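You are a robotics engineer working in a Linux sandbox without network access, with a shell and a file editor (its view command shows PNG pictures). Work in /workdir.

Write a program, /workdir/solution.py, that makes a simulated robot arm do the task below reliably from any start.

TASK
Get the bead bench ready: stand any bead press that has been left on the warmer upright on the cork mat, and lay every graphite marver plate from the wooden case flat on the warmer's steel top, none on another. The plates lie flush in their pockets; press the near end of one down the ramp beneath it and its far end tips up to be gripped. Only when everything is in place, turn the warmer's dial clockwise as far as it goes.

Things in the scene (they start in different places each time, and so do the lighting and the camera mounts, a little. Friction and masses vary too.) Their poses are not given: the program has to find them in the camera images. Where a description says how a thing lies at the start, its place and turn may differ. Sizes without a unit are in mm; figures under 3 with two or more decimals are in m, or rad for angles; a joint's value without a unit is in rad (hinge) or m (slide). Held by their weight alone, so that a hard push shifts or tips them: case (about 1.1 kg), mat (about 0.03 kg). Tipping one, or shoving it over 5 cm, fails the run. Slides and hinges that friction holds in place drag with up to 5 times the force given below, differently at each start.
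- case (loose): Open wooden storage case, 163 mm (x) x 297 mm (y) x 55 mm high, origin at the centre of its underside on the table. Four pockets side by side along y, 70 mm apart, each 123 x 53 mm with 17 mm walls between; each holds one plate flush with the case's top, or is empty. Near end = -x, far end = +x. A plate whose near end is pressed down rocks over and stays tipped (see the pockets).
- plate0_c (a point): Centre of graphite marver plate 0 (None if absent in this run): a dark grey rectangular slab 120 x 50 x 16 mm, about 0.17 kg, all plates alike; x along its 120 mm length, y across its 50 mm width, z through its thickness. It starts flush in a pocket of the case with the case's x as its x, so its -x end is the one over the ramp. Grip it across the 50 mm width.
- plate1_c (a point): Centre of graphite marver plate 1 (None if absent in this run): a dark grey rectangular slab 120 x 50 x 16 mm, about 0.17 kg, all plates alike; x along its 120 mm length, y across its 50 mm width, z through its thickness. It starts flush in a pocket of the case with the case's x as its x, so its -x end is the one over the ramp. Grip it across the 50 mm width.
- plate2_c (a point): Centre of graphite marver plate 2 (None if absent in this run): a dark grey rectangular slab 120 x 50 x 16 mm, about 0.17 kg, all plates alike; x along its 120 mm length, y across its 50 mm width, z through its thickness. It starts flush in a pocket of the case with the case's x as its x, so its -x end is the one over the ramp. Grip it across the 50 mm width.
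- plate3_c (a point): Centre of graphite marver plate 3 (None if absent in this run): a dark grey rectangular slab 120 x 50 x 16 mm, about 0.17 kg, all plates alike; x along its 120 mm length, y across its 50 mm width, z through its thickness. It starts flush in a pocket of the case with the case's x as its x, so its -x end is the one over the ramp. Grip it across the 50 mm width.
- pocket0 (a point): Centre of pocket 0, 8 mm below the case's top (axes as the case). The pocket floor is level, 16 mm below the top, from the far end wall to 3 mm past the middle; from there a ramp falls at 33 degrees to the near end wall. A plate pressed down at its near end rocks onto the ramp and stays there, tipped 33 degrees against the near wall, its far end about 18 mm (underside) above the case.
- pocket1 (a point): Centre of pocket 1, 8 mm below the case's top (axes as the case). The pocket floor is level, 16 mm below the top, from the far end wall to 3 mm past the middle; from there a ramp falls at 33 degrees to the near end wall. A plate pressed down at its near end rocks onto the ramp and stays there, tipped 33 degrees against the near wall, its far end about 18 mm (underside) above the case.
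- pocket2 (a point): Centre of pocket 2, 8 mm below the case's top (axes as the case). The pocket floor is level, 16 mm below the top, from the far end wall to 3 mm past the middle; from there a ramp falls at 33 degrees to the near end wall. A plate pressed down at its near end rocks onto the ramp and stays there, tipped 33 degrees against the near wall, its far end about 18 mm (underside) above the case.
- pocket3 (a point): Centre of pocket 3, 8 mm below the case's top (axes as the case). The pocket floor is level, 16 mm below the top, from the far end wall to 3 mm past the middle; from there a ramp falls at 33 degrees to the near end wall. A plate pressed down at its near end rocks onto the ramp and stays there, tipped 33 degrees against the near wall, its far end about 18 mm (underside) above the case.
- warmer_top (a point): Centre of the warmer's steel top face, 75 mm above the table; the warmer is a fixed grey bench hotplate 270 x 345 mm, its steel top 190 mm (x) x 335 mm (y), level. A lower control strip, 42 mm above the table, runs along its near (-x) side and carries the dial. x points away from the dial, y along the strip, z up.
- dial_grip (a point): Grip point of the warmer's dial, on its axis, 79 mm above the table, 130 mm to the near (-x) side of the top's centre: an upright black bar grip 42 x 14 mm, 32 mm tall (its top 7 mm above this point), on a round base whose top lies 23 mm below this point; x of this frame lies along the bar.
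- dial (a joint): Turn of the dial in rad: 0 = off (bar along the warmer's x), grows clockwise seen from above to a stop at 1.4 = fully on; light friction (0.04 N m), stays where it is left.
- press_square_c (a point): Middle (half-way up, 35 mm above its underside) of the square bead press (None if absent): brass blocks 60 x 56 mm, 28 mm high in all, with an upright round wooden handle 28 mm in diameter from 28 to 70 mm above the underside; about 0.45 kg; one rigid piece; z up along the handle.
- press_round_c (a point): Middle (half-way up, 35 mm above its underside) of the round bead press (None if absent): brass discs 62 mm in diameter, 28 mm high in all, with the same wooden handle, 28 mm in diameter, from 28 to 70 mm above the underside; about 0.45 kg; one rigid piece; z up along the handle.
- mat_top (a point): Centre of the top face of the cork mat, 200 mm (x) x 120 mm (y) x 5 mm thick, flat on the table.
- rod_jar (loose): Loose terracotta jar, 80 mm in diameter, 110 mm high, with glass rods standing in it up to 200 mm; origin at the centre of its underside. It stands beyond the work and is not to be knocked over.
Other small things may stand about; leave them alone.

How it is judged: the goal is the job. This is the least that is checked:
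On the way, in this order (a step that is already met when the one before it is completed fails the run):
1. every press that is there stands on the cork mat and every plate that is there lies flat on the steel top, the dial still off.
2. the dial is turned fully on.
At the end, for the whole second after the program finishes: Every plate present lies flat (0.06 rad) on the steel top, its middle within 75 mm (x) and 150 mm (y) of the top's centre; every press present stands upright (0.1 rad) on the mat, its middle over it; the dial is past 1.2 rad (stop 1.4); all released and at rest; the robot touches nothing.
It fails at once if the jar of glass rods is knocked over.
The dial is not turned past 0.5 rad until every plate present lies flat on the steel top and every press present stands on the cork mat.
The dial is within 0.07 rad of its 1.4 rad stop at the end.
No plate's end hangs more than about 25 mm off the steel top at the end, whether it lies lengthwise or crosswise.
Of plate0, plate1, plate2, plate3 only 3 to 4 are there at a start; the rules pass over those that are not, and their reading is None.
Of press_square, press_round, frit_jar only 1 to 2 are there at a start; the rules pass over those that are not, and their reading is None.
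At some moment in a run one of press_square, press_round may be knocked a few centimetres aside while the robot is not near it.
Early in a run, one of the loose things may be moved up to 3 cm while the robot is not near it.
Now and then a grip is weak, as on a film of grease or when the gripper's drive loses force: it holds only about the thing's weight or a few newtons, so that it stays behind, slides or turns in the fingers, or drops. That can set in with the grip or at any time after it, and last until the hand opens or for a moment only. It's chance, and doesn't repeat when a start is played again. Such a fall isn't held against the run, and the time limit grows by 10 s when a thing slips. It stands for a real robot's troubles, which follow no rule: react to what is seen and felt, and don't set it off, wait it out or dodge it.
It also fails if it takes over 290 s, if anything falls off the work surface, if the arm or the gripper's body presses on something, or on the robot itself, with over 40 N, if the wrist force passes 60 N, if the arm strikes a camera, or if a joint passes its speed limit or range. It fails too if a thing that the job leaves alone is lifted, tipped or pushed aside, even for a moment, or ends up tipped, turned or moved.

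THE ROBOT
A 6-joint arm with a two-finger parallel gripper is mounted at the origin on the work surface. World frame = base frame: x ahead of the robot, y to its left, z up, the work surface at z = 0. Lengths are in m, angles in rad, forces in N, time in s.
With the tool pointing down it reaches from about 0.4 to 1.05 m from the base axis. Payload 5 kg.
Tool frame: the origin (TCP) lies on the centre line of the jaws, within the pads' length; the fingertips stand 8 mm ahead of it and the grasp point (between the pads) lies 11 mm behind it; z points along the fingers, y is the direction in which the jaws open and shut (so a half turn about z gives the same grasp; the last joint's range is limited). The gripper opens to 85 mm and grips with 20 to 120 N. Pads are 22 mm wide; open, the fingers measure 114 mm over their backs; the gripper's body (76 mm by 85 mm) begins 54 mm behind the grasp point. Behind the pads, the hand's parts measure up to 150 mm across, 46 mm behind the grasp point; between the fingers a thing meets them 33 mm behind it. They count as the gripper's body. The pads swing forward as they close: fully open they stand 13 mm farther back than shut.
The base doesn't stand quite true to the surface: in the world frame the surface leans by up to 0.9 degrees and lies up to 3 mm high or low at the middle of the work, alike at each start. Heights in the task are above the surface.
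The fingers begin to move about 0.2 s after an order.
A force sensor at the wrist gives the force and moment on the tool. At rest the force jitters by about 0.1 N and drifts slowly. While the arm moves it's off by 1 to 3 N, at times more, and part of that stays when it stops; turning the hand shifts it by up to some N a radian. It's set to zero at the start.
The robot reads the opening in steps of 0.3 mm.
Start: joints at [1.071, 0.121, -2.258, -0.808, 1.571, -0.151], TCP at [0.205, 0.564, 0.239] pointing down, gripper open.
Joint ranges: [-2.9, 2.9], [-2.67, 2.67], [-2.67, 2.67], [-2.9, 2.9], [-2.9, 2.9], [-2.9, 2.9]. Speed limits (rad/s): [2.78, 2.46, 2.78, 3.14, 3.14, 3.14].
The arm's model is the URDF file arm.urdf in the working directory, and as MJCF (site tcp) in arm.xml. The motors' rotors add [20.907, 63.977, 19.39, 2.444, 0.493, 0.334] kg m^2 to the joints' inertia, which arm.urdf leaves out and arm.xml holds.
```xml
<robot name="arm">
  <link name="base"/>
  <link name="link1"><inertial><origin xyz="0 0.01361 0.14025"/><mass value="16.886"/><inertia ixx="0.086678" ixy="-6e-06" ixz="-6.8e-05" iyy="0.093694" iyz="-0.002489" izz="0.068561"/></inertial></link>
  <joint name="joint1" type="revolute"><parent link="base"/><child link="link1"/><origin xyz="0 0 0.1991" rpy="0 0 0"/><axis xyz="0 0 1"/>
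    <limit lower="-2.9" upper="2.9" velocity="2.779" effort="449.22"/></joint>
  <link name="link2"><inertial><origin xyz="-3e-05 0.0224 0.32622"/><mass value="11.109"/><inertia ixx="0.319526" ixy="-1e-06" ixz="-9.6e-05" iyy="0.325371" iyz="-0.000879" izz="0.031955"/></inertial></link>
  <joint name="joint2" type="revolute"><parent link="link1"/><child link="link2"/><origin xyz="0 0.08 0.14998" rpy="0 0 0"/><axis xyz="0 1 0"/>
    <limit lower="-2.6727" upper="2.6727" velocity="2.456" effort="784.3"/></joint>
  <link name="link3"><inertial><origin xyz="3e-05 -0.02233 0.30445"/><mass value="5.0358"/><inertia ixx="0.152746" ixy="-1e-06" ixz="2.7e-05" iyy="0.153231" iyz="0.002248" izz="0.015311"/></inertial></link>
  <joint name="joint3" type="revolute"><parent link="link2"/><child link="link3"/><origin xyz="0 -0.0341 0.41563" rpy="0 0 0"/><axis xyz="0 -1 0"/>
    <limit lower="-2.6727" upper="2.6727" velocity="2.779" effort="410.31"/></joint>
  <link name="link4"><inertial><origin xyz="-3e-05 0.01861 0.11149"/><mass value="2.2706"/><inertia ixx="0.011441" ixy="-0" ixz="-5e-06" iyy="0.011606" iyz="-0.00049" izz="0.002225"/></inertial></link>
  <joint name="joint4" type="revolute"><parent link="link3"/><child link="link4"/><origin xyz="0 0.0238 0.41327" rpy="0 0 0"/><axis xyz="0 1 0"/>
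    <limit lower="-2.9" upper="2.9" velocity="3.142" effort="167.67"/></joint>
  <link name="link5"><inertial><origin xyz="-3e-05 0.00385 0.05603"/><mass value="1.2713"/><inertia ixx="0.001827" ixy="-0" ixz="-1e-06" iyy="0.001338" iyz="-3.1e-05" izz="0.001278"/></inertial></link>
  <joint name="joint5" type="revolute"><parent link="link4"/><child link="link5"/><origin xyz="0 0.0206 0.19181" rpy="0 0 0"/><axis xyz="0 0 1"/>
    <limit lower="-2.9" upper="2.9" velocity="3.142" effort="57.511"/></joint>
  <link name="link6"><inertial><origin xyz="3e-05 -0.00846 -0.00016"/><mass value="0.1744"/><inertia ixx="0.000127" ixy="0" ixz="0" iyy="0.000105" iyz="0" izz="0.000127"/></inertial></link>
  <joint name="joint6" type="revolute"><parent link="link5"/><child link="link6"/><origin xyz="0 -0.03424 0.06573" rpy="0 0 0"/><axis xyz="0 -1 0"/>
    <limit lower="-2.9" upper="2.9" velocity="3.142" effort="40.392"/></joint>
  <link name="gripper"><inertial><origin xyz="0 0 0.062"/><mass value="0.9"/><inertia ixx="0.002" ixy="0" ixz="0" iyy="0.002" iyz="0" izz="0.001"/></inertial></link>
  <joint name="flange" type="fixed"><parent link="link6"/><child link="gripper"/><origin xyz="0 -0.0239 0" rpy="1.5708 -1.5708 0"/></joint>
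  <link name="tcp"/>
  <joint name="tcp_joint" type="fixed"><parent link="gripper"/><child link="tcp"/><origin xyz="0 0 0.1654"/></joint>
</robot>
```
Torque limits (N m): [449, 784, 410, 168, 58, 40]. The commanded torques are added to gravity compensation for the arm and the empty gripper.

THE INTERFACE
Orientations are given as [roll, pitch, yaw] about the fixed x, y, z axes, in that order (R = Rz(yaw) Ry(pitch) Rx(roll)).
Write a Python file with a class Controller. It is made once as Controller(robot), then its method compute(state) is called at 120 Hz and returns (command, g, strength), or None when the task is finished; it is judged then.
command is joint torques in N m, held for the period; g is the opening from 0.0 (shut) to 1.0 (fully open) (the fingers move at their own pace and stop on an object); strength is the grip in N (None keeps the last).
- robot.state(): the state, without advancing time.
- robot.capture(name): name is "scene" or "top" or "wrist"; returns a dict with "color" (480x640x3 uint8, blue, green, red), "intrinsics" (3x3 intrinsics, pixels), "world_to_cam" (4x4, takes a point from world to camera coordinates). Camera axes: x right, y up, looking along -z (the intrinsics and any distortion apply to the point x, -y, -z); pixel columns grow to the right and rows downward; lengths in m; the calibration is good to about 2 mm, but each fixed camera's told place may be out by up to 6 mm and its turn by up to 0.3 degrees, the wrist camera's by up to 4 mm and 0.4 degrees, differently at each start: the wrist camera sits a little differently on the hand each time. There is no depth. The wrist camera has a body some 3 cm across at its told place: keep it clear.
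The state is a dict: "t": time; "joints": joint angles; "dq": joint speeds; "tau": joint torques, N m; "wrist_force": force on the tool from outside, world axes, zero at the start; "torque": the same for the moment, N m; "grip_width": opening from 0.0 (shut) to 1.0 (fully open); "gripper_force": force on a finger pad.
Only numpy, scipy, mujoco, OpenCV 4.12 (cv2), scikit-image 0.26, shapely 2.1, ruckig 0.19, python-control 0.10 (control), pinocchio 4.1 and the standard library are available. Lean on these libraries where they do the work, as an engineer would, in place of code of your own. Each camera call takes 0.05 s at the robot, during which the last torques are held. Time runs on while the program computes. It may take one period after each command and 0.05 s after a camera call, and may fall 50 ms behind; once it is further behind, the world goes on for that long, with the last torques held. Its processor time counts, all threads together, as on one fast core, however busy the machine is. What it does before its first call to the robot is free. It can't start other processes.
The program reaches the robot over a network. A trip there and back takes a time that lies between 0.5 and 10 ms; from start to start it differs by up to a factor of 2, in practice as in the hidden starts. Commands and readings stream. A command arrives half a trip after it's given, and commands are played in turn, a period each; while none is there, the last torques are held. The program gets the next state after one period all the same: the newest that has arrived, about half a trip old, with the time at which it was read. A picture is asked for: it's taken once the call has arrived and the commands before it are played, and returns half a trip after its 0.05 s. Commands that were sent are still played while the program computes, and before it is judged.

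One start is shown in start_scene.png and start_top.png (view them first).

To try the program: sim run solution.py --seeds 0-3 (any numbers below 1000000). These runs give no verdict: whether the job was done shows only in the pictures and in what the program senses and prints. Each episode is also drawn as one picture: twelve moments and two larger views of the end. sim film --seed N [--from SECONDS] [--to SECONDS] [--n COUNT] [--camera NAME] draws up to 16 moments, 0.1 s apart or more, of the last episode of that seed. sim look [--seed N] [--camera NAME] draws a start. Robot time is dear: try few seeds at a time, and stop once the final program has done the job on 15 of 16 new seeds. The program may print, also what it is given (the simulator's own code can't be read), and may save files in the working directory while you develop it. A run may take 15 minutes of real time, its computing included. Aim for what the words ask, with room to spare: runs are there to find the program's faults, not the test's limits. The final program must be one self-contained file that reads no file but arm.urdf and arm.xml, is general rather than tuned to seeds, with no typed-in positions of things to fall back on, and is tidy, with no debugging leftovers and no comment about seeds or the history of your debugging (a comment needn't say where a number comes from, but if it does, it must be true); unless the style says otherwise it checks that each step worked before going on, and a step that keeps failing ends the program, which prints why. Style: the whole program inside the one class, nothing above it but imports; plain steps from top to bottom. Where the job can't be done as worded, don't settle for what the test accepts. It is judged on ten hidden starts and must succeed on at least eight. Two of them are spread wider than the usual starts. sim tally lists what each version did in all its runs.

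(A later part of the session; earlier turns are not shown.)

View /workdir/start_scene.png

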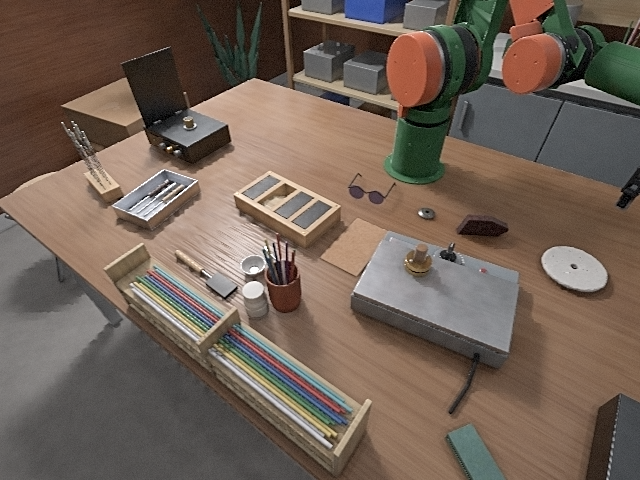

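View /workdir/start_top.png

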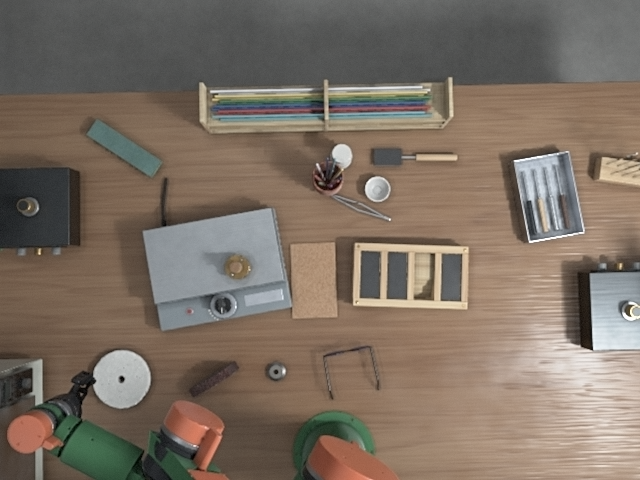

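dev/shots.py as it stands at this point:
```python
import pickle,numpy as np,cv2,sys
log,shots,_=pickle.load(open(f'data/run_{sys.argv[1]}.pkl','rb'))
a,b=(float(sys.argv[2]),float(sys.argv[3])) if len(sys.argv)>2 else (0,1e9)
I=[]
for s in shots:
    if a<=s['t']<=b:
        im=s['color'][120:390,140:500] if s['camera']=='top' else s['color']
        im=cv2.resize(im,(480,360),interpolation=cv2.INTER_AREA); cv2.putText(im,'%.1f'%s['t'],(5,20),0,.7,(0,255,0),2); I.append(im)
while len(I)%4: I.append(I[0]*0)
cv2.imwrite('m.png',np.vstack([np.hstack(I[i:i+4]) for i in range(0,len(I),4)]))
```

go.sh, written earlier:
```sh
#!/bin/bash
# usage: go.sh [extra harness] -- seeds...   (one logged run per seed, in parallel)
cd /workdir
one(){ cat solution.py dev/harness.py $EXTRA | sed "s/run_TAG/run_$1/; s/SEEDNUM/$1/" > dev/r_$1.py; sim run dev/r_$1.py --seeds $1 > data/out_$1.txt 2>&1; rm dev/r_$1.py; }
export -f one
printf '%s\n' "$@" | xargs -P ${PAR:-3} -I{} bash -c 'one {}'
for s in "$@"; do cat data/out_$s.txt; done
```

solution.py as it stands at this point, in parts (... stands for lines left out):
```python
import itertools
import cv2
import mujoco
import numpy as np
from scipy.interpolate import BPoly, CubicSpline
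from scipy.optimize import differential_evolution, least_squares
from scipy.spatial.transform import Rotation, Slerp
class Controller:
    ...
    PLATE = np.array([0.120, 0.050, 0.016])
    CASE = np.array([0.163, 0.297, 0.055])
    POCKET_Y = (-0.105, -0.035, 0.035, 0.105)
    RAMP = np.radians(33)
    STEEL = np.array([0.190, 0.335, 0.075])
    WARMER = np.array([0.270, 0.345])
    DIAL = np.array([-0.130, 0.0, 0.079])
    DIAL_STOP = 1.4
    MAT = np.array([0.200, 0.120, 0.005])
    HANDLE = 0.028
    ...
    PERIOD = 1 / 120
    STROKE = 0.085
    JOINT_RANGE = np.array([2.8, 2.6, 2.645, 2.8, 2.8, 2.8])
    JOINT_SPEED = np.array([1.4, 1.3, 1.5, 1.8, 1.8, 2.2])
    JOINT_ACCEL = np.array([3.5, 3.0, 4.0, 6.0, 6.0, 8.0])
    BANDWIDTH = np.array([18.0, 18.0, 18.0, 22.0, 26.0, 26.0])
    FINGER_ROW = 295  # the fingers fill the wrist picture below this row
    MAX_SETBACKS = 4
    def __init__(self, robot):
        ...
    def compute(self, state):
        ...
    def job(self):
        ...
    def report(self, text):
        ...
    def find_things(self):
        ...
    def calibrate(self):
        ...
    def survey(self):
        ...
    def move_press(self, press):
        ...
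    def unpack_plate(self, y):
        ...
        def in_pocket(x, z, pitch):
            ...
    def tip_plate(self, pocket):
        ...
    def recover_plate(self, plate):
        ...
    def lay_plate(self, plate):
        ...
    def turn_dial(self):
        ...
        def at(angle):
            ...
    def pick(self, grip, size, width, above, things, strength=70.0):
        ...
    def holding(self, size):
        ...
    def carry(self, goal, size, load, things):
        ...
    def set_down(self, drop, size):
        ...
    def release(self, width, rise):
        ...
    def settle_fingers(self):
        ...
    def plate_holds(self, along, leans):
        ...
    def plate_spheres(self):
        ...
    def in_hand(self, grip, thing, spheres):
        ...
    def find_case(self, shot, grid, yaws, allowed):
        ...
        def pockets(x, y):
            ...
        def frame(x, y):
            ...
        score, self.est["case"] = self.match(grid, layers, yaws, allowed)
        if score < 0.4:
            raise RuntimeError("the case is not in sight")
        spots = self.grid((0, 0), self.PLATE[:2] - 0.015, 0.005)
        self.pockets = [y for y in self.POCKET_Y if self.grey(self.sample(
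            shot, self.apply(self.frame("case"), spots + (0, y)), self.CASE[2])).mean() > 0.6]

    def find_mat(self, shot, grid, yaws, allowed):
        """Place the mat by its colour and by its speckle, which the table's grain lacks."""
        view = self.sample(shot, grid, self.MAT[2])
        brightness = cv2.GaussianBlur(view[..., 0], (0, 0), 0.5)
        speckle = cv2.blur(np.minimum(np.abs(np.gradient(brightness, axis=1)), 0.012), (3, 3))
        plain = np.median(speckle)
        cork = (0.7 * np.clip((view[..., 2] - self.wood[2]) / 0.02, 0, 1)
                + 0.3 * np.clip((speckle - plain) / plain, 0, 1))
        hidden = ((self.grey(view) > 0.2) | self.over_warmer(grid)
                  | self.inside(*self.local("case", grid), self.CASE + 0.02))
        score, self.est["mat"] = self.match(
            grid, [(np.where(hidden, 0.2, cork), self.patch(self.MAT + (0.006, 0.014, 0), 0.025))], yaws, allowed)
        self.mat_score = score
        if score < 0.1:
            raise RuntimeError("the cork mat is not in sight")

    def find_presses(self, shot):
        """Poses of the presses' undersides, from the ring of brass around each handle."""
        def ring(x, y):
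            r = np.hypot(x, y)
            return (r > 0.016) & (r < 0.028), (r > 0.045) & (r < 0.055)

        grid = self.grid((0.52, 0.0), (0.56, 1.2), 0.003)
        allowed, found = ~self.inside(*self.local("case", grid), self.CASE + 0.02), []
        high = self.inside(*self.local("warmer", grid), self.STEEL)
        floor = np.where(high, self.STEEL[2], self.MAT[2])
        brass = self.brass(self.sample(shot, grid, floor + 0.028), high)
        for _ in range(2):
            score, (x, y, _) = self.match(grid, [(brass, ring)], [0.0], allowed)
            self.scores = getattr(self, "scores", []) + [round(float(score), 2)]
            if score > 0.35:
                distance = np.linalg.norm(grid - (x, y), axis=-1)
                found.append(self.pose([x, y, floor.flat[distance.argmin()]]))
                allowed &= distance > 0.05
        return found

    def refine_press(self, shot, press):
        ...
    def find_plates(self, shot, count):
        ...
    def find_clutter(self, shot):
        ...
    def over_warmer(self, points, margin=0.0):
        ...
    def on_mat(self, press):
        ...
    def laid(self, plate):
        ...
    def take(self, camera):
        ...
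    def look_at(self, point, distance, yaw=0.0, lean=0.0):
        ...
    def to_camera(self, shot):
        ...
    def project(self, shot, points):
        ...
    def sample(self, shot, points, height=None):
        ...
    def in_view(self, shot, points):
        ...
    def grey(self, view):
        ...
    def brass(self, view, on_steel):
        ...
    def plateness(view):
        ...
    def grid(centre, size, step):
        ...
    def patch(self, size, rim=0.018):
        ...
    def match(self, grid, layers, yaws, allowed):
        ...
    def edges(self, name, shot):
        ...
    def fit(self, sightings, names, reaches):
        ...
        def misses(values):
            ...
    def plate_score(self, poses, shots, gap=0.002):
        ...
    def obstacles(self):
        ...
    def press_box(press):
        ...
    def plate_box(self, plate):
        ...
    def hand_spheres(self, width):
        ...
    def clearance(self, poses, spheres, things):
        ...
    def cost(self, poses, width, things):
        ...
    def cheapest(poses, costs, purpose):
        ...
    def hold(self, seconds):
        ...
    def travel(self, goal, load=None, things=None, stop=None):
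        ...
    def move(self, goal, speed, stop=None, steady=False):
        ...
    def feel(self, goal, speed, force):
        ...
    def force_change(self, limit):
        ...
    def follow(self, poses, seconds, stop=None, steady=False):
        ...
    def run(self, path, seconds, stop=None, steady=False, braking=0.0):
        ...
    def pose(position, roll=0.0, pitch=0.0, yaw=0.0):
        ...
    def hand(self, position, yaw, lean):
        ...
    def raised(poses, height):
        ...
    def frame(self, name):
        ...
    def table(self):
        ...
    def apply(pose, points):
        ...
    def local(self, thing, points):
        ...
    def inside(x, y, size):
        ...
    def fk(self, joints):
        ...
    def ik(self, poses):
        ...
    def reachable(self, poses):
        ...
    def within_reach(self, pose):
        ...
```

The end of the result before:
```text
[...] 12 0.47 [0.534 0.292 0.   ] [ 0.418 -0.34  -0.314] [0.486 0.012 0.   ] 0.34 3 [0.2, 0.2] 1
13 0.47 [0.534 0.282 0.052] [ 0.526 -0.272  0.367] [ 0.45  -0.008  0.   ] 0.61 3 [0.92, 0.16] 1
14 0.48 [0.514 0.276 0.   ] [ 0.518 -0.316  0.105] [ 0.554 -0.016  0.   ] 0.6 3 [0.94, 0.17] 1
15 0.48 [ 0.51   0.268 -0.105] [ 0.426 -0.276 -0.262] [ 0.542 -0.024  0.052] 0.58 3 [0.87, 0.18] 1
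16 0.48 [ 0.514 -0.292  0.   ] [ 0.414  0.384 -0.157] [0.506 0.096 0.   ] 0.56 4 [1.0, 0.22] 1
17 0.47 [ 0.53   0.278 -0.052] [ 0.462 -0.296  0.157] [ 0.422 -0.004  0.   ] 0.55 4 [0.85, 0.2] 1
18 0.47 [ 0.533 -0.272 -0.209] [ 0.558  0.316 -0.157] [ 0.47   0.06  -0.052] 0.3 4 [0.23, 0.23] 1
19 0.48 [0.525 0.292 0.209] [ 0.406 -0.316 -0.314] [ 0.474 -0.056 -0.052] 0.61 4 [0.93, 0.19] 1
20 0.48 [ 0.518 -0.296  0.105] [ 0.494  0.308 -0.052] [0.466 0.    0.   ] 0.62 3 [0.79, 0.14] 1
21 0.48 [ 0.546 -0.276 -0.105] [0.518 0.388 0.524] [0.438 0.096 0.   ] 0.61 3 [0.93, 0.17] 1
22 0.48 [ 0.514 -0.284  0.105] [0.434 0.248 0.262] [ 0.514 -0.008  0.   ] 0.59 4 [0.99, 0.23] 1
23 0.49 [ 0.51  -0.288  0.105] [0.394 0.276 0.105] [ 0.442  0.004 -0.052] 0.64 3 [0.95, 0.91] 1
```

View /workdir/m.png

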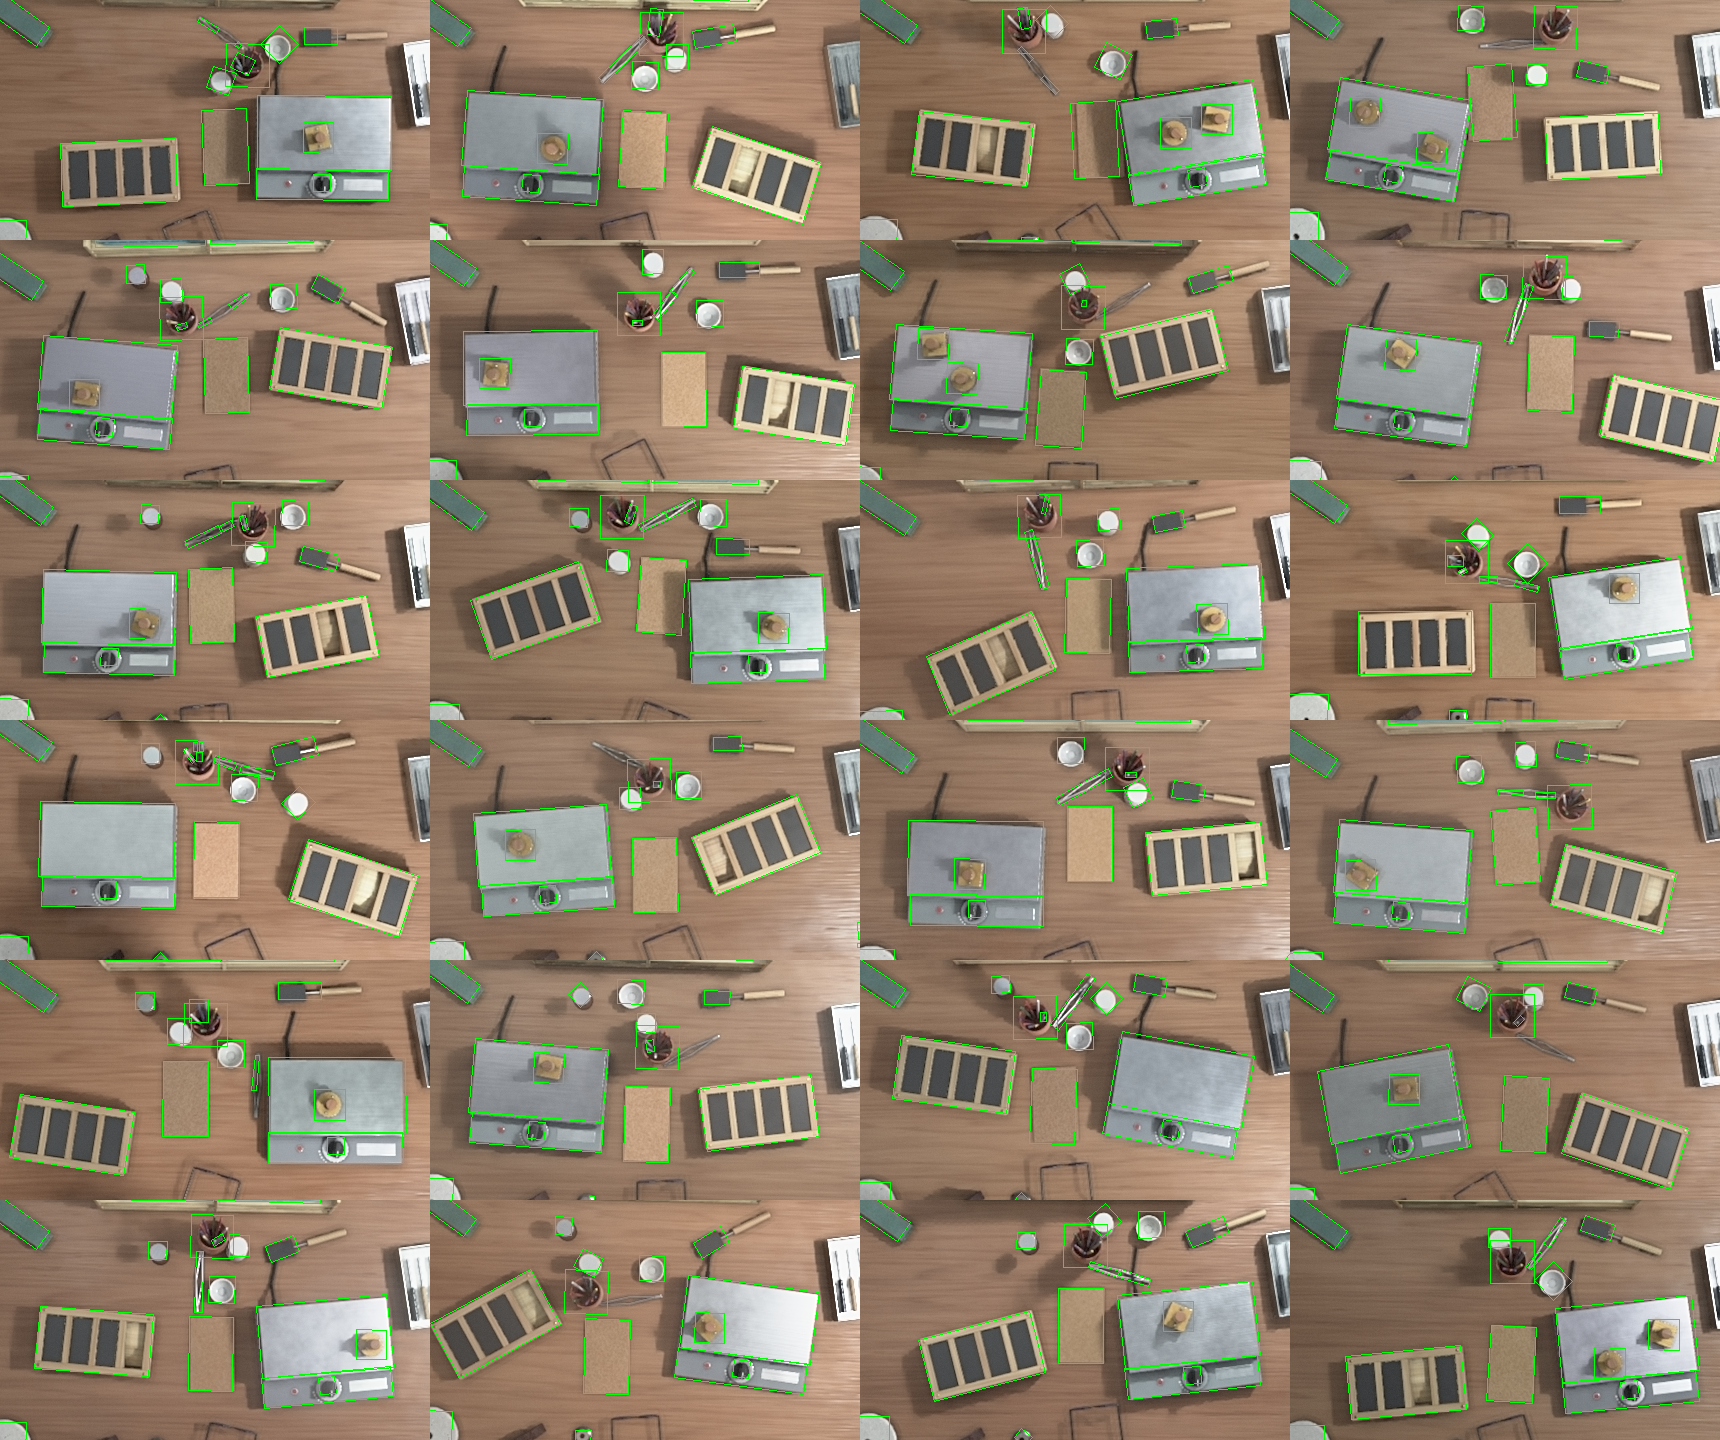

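```bash
cd /workdir; time dev/go.sh 2; python dev/shots.py 2
```

View /workdir/m.png

```text
seed 2: ran (135.81 s, 2.17 s of it while the program computed)
  peaks (forces smoothed over 0.04 s; joint_speed as a share of its limit): {'wrist_N': 11.15, 'joint_speed': 0.7}
  printed:
    0.2 s: 3 plates and 2 presses
    9.2 s: calib [0.38, 0.32, 0.37, 0.39, 0.35] {'wrist': [0.5, -1.8, -0.3, -1.1, -3.1, -7.0], 'table': [1.5, 8.9, 8.2]}
    13.4 s: survey pockets [-0.105, 0.035, 0.105] scores [0.92, 0.87] presses [[38.0, -305.0], [11.0, -196.0]] plates []
    17.4 s: blobs [3637.0, 216.5] [array([0.0002, 0.0038])]
    25.3 s: set down -3.2
    29.2 s: survey pockets [-0.105, 0.035, 0.105] scores [0.94, 0.87] presses [[48.0, -1.0], [1.0, -196.0]] plates []
    33.0 s: blobs [3210.0] [array([-0.0013, -0.    ])]
    40.4 s: set down -2.1
    44.4 s: survey pockets [-0.105, 0.035, 0.105] scores [0.94, 0.89] presses [[51.0, -3.0], [-38.0, 14.0]] plates []
    46.5 s: flush 0.30 tipped 0.03
    49.7 s: pressed -16.8
    51.5 s: flush 0.21 tipped 0.53
    54.6 s: pressed -16.5
    56.4 s: flush 0.22 tipped 0.53
    59.6 s: pressed -16.3
    60.3 s: the plate does not stay tipped
    62.3 s: survey pockets [-0.105, 0.035, 0.105] scores [0.94, 0.8] presses [[57.0, -12.0], [-68.0, 26.0]] plates []
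    64.4 s: flush 0.01 tipped 0.01
    67.6 s: pressed -16.6
    69.3 s: flush 0.22 tipped 0.55
    72.5 s: pressed -16.4
    74.3 s: flush 0.23 tipped 0.53
    77.5 s: pressed -16.4
    78.2 s: the plate does not stay tipped
    80.2 s: survey pockets [-0.105, 0.035, 0.105] scores [0.93, 0.78] presses [[61.0, -8.0], [-66.0, 16.0]] plates []
    82.3 s: flush 0.01 tipped 0.02
    85.5 s: pressed -16.5
    87.2 s: flush 0.20 tipped 0.52
    90.4 s: pressed -16.4
    92.2 s: flush 0.20 tipped 0.52
    95.3 s: pressed -16.4
    96.1 s: the plate does not stay tipped
    98.1 s: survey pockets [-0.105, 0.035, 0.105] scores [0.94, 0.79] presses [[63.0, 0.0], [-66.0, 21.0]] plates []
    100.2 s: flush 0.01 tipped 0.03
    103.3 s: pressed -16.6
    105.1 s: flush 0.19 tipped 0.50
    108.3 s: pressed -16.4
    110.1 s: flush 0.19 tipped 0.50
    113.2 s: pressed -16.3
    114.0 s: the plate does not stay tipped
    115.9 s: survey pockets [-0.105, 0.035, 0.105] scores [0.93, 0.79] presses [[61.0, -8.0], [-66.0, 16.0]] plates []
    118.1 s: flush 0.01 tipped 0.01
    121.2 s: pressed -16.5
    123.0 s: flush 0.19 tipped 0.47
    126.2 s: pressed -16.3
    128.0 s: flush 0.20 tipped 0.48
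    131.1 s: pressed -16.4
    131.9 s: the plate does not stay tipped
    133.8 s: survey pockets [-0.105, 0.035, 0.105] scores [0.94, 0.78] presses [[62.0, -9.0], [-66.0, 11.0]] plates []
    Stopped at 134 s: the same step keeps failing
seed 2 drawn, picture: /workdir/pics/film_27_2.png
1 run

real	2m27.476s
user	0m0.039s
sys	0m0.011s
```

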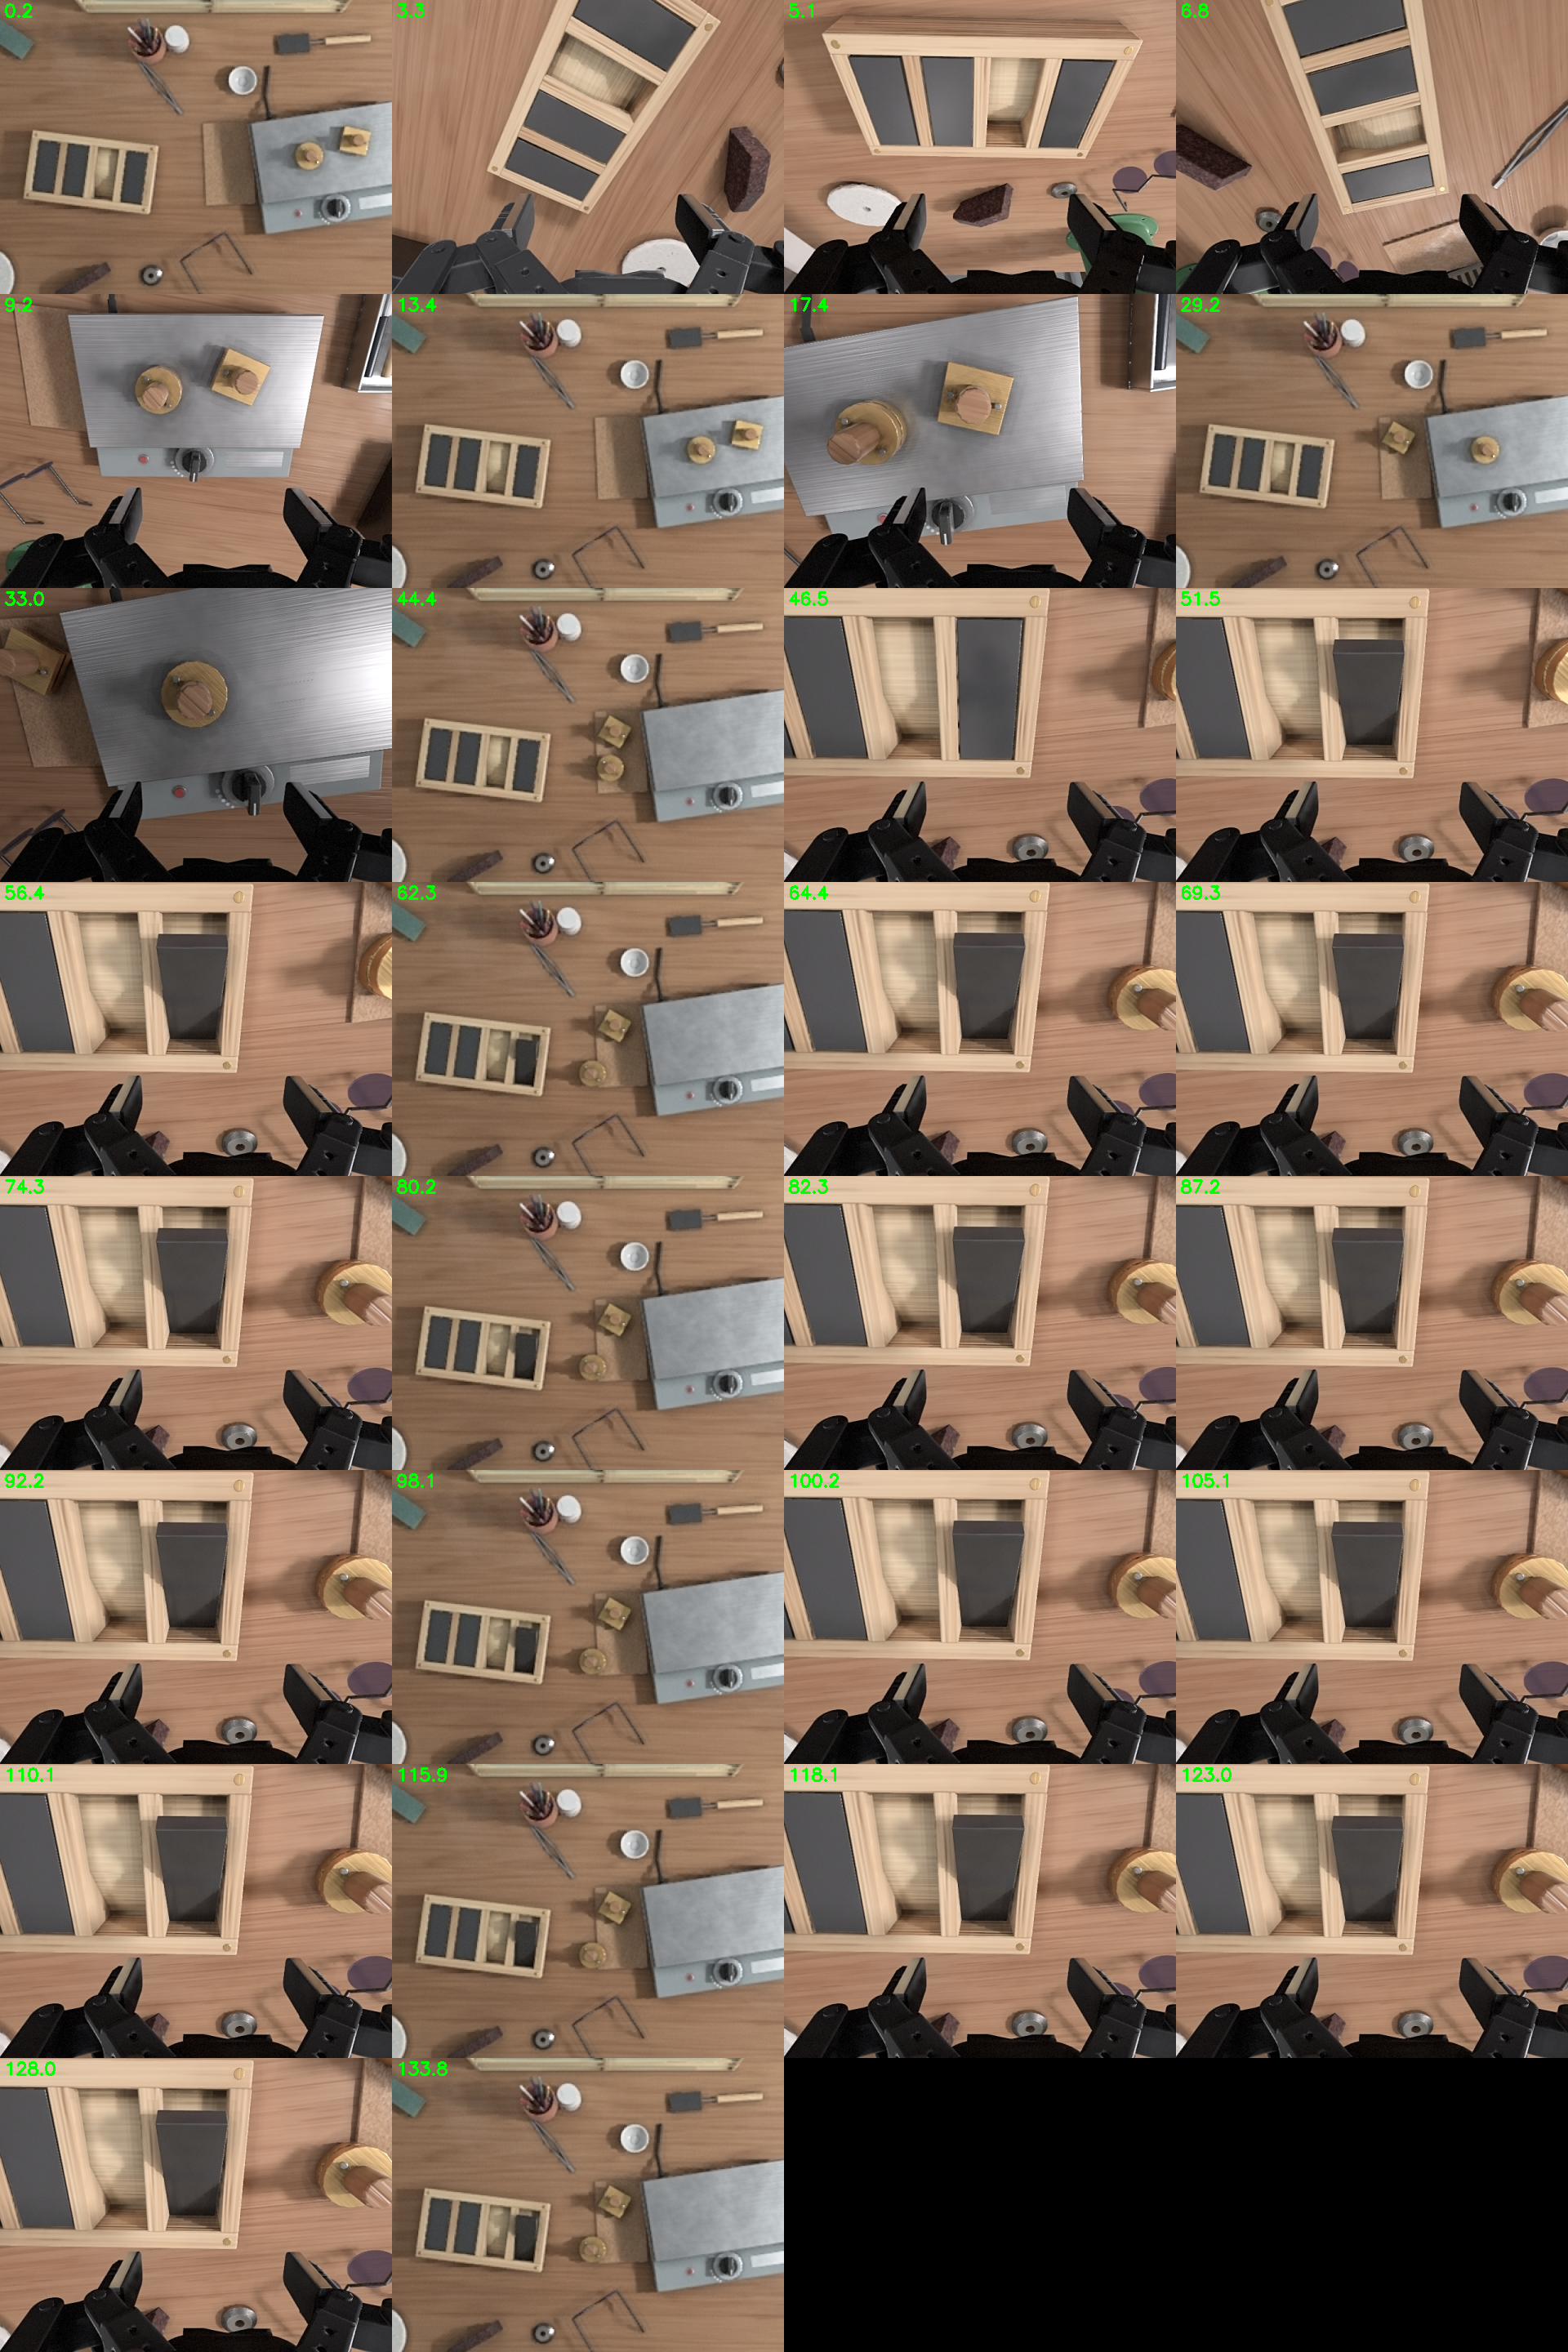

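```bash
cd /workdir; cat > dev/rep.py <<'E'
import sys,pickle,time,numpy as np,cv2,itertools
sys.path.insert(0,'.')
from solution import Controller
np.set_printoptions(precision=4,suppress=True,linewidth=200)
class R:
    def state(s): return s.st
    def capture(s,n): return s.shot
def load(tag):
    log,shots,extra=pickle.load(open(f'data/run_{tag}.pkl','rb'))
    r=R(); r.st=log[0]; c=Controller(r); c.__dict__.update(extra); c.report=print; c.jar=[]
    def get(t,restore=True):
        s=min(shots,key=lambda s:abs(s['t']-t)); r.shot=s
        if restore: c.est={k:v.copy() for k,v in s['est'].items()}; c.pockets=list(s['pockets']); c.q_ref=s['q']
        g=Controller.take(c,s['camera'])
        try:
            while 1: next(g)
        except StopIteration as e: return e.value
    return c,get,shots,log
def box(c,im,sh,P,size,col=(0,255,0),k=1):
    V=np.array(list(itertools.product((-.5,.5),repeat=3)))*size; U=(c.project(sh,c.apply(P,V))+.5)*k-.5
    for i in range(8):
        for j in range(i):
            if bin(i^j).count('1')==1: cv2.line(im,tuple((U[i]*16).astype(int)),tuple((U[j]*16).astype(int)),col,1,cv2.LINE_AA,4)
E
cat > dev/v8.py <<'E'
import sys; sys.path.insert(0,'dev')
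from rep import *
c,get,shots,log=load(2); I=[]
for t in (46.5,51.5):
    sh=get(t); print(c.est['case']); c.fit([(sh,'case')],('case',),(.03,.012,.004)); print(c.est['case'],c.errors)
    im=cv2.resize(sh['color'],None,fx=2,fy=2)
    P=c.frame('case')@(c.pose([0,-.105,.047]) if t<50 else c.pose([-.0065,-.105,.046],pitch=-c.RAMP))
    box(c,im,sh,P,c.PLATE,k=2); I.append(im[:600,300:1000]); print([c.plate_score(P,[sh],g) for g in(.002,.003,.004)])
J=[]
for t in (44.4,80.2):
    sh=get(t+15); sh=get(t,False); im=cv2.resize(sh['color'],None,fx=5,fy=5,interpolation=cv2.INTER_CUBIC); box(c,im,sh,c.frame('mat'),c.MAT,k=5); J.append(im[1100:1700,1450:2150])
cv2.imwrite('m.png',np.vstack([np.hstack(I),np.hstack(J)]))
E
python dev/v8.py
```

View /workdir/m.png

```text
[ 0.4646  0.2985 -0.118 ]
[ 0.4641  0.2894 -0.1197] [0.38]
[array(1.), array(1.), array(1.)]
[ 0.4641  0.2894 -0.1197]
[ 0.4642  0.2893 -0.1164] [0.71]
[array(0.5297), array(0.6577), array(0.8309)]
```

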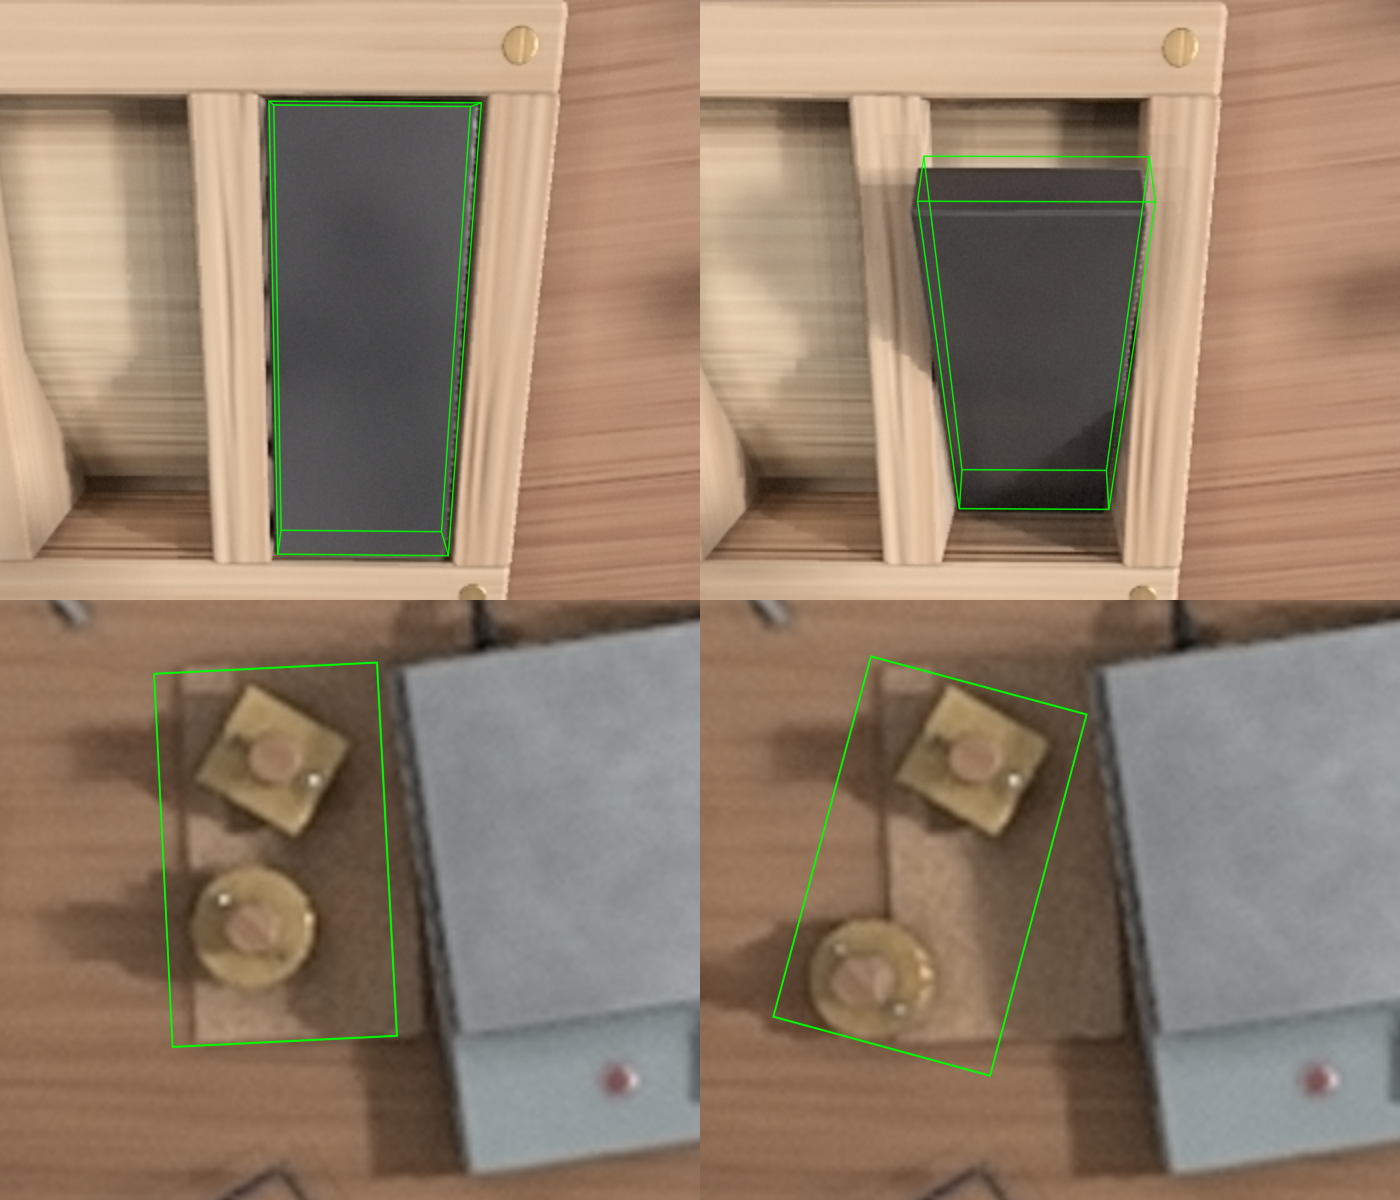

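```bash
cd /workdir; python - <<'E'
s=open('solution.py').read()
a=s.index("    def find_mat("); b=s.index("    def find_presses(")
s=s[:a]+'''    def find_mat(self, shot, grid, yaws, allowed):
        """Place the mat by its outline, its colour, and the speckle that the table's grain lacks."""
        view = self.sample(shot, grid, self.MAT[2])
        hidden = ((self.grey(view) > 0.2) | self.over_warmer(grid)
                  | self.inside(*self.local("case", grid), self.CASE + 0.02))
        for press in self.presses:
            hidden |= np.hypot(*self.local(press, grid)) < 0.042
        shown = ~cv2.dilate(hidden.astype(np.uint8), np.ones((3, 3))).astype(bool)
        speckle = cv2.blur(np.minimum(np.abs(np.gradient(view[..., 0], axis=1)), 0.012), (3, 3))
        plain = np.median(speckle)
        cork = (0.7 * np.clip((view[..., 2] - self.wood[2]) / 0.02, 0, 1)
                + 0.3 * np.clip((speckle - plain) / plain, 0, 1))
        layers = [(np.where(shown, cork, 0.25), self.patch(self.MAT + (0.006, 0.014, 0), 0.025))]

        def sides(axis):
            def pattern(*xy):
                along = np.abs(xy[1 - axis]) < self.MAT[1 - axis] / 2
                return [along & (np.abs(xy[axis] - sign * self.MAT[axis] / 2) < 0.0025) for sign in (1, -1)]
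            return pattern

        for axis, slope in enumerate(np.gradient(view @ (-0.3, 1.0, -2.0))):
            layers.append((np.clip(slope / 0.03, -1, 1) * shown * 0.5, sides(axis)))
        score, self.est["mat"] = self.match(grid, layers, yaws, allowed)
        self.mat_score = score
        if score < 0.15:
            raise RuntimeError("the cork mat is not in sight")

'''+s[b:]
open('solution.py','w').write(s)
E
cat > dev/v9.py <<'E'
import sys; sys.path.insert(0,'dev')
import rep,off,numpy as np,cv2
J=[]
def draw(c,sh):
    im=cv2.resize(sh['color'],None,fx=2.5,fy=2.5,interpolation=cv2.INTER_CUBIC); rep.box(c,im,sh,c.frame('mat'),c.MAT,k=2.5)
    u,v=(c.project(sh,c.frame('mat')[:3,3])*2.5).astype(int); im=im[v-130:v+130,u-100:u+100].copy(); cv2.putText(im,'%.2f'%c.mat_score,(5,20),0,.6,(0,255,0),2); J.append(im)
def loc(c,sh):
    x,y,yaw=c.est['mat']; G=c.grid((x,y),(.5,.5),.003); c.presses=c.find_presses(sh)
    c.find_mat(sh,G,yaw+np.radians(np.arange(-12,13,2)),np.linalg.norm(G-(x,y),axis=-1)<.045)
for s in range(24):
    c=off.start(s); a=c.mat_score; loc(c,c.first_shot); draw(c,c.first_shot); print(round(a,2),end=' ')
c,get,shots,log=rep.load(2); get(17)
for t in [s['t'] for s in shots if s['camera']=='top'][1:]:
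    sh=get(t,False); loc(c,sh); draw(c,sh); print(c.est['mat'])
cv2.imwrite('m.png',np.vstack([np.hstack(J[i:i+8]) for i in range(0,32,8)]))
E
python dev/v9.py
```

View /workdir/m.png

```text
0.87 0.88 0.51 0.55 0.89 0.88 0.84 0.86 0.86 0.86 0.85 0.84 0.78 0.87 0.87 0.85 0.86 0.85 0.7 0.85 0.86 0.87 0.87 0.88 [ 0.481 -0.036  0.052]
[ 0.481 -0.036  0.052]
[ 0.481 -0.036  0.052]
[ 0.481 -0.036  0.052]
[ 0.481 -0.036  0.052]
[ 0.484 -0.036  0.052]
[ 0.484 -0.036  0.052]
[ 0.484 -0.036  0.052]
```

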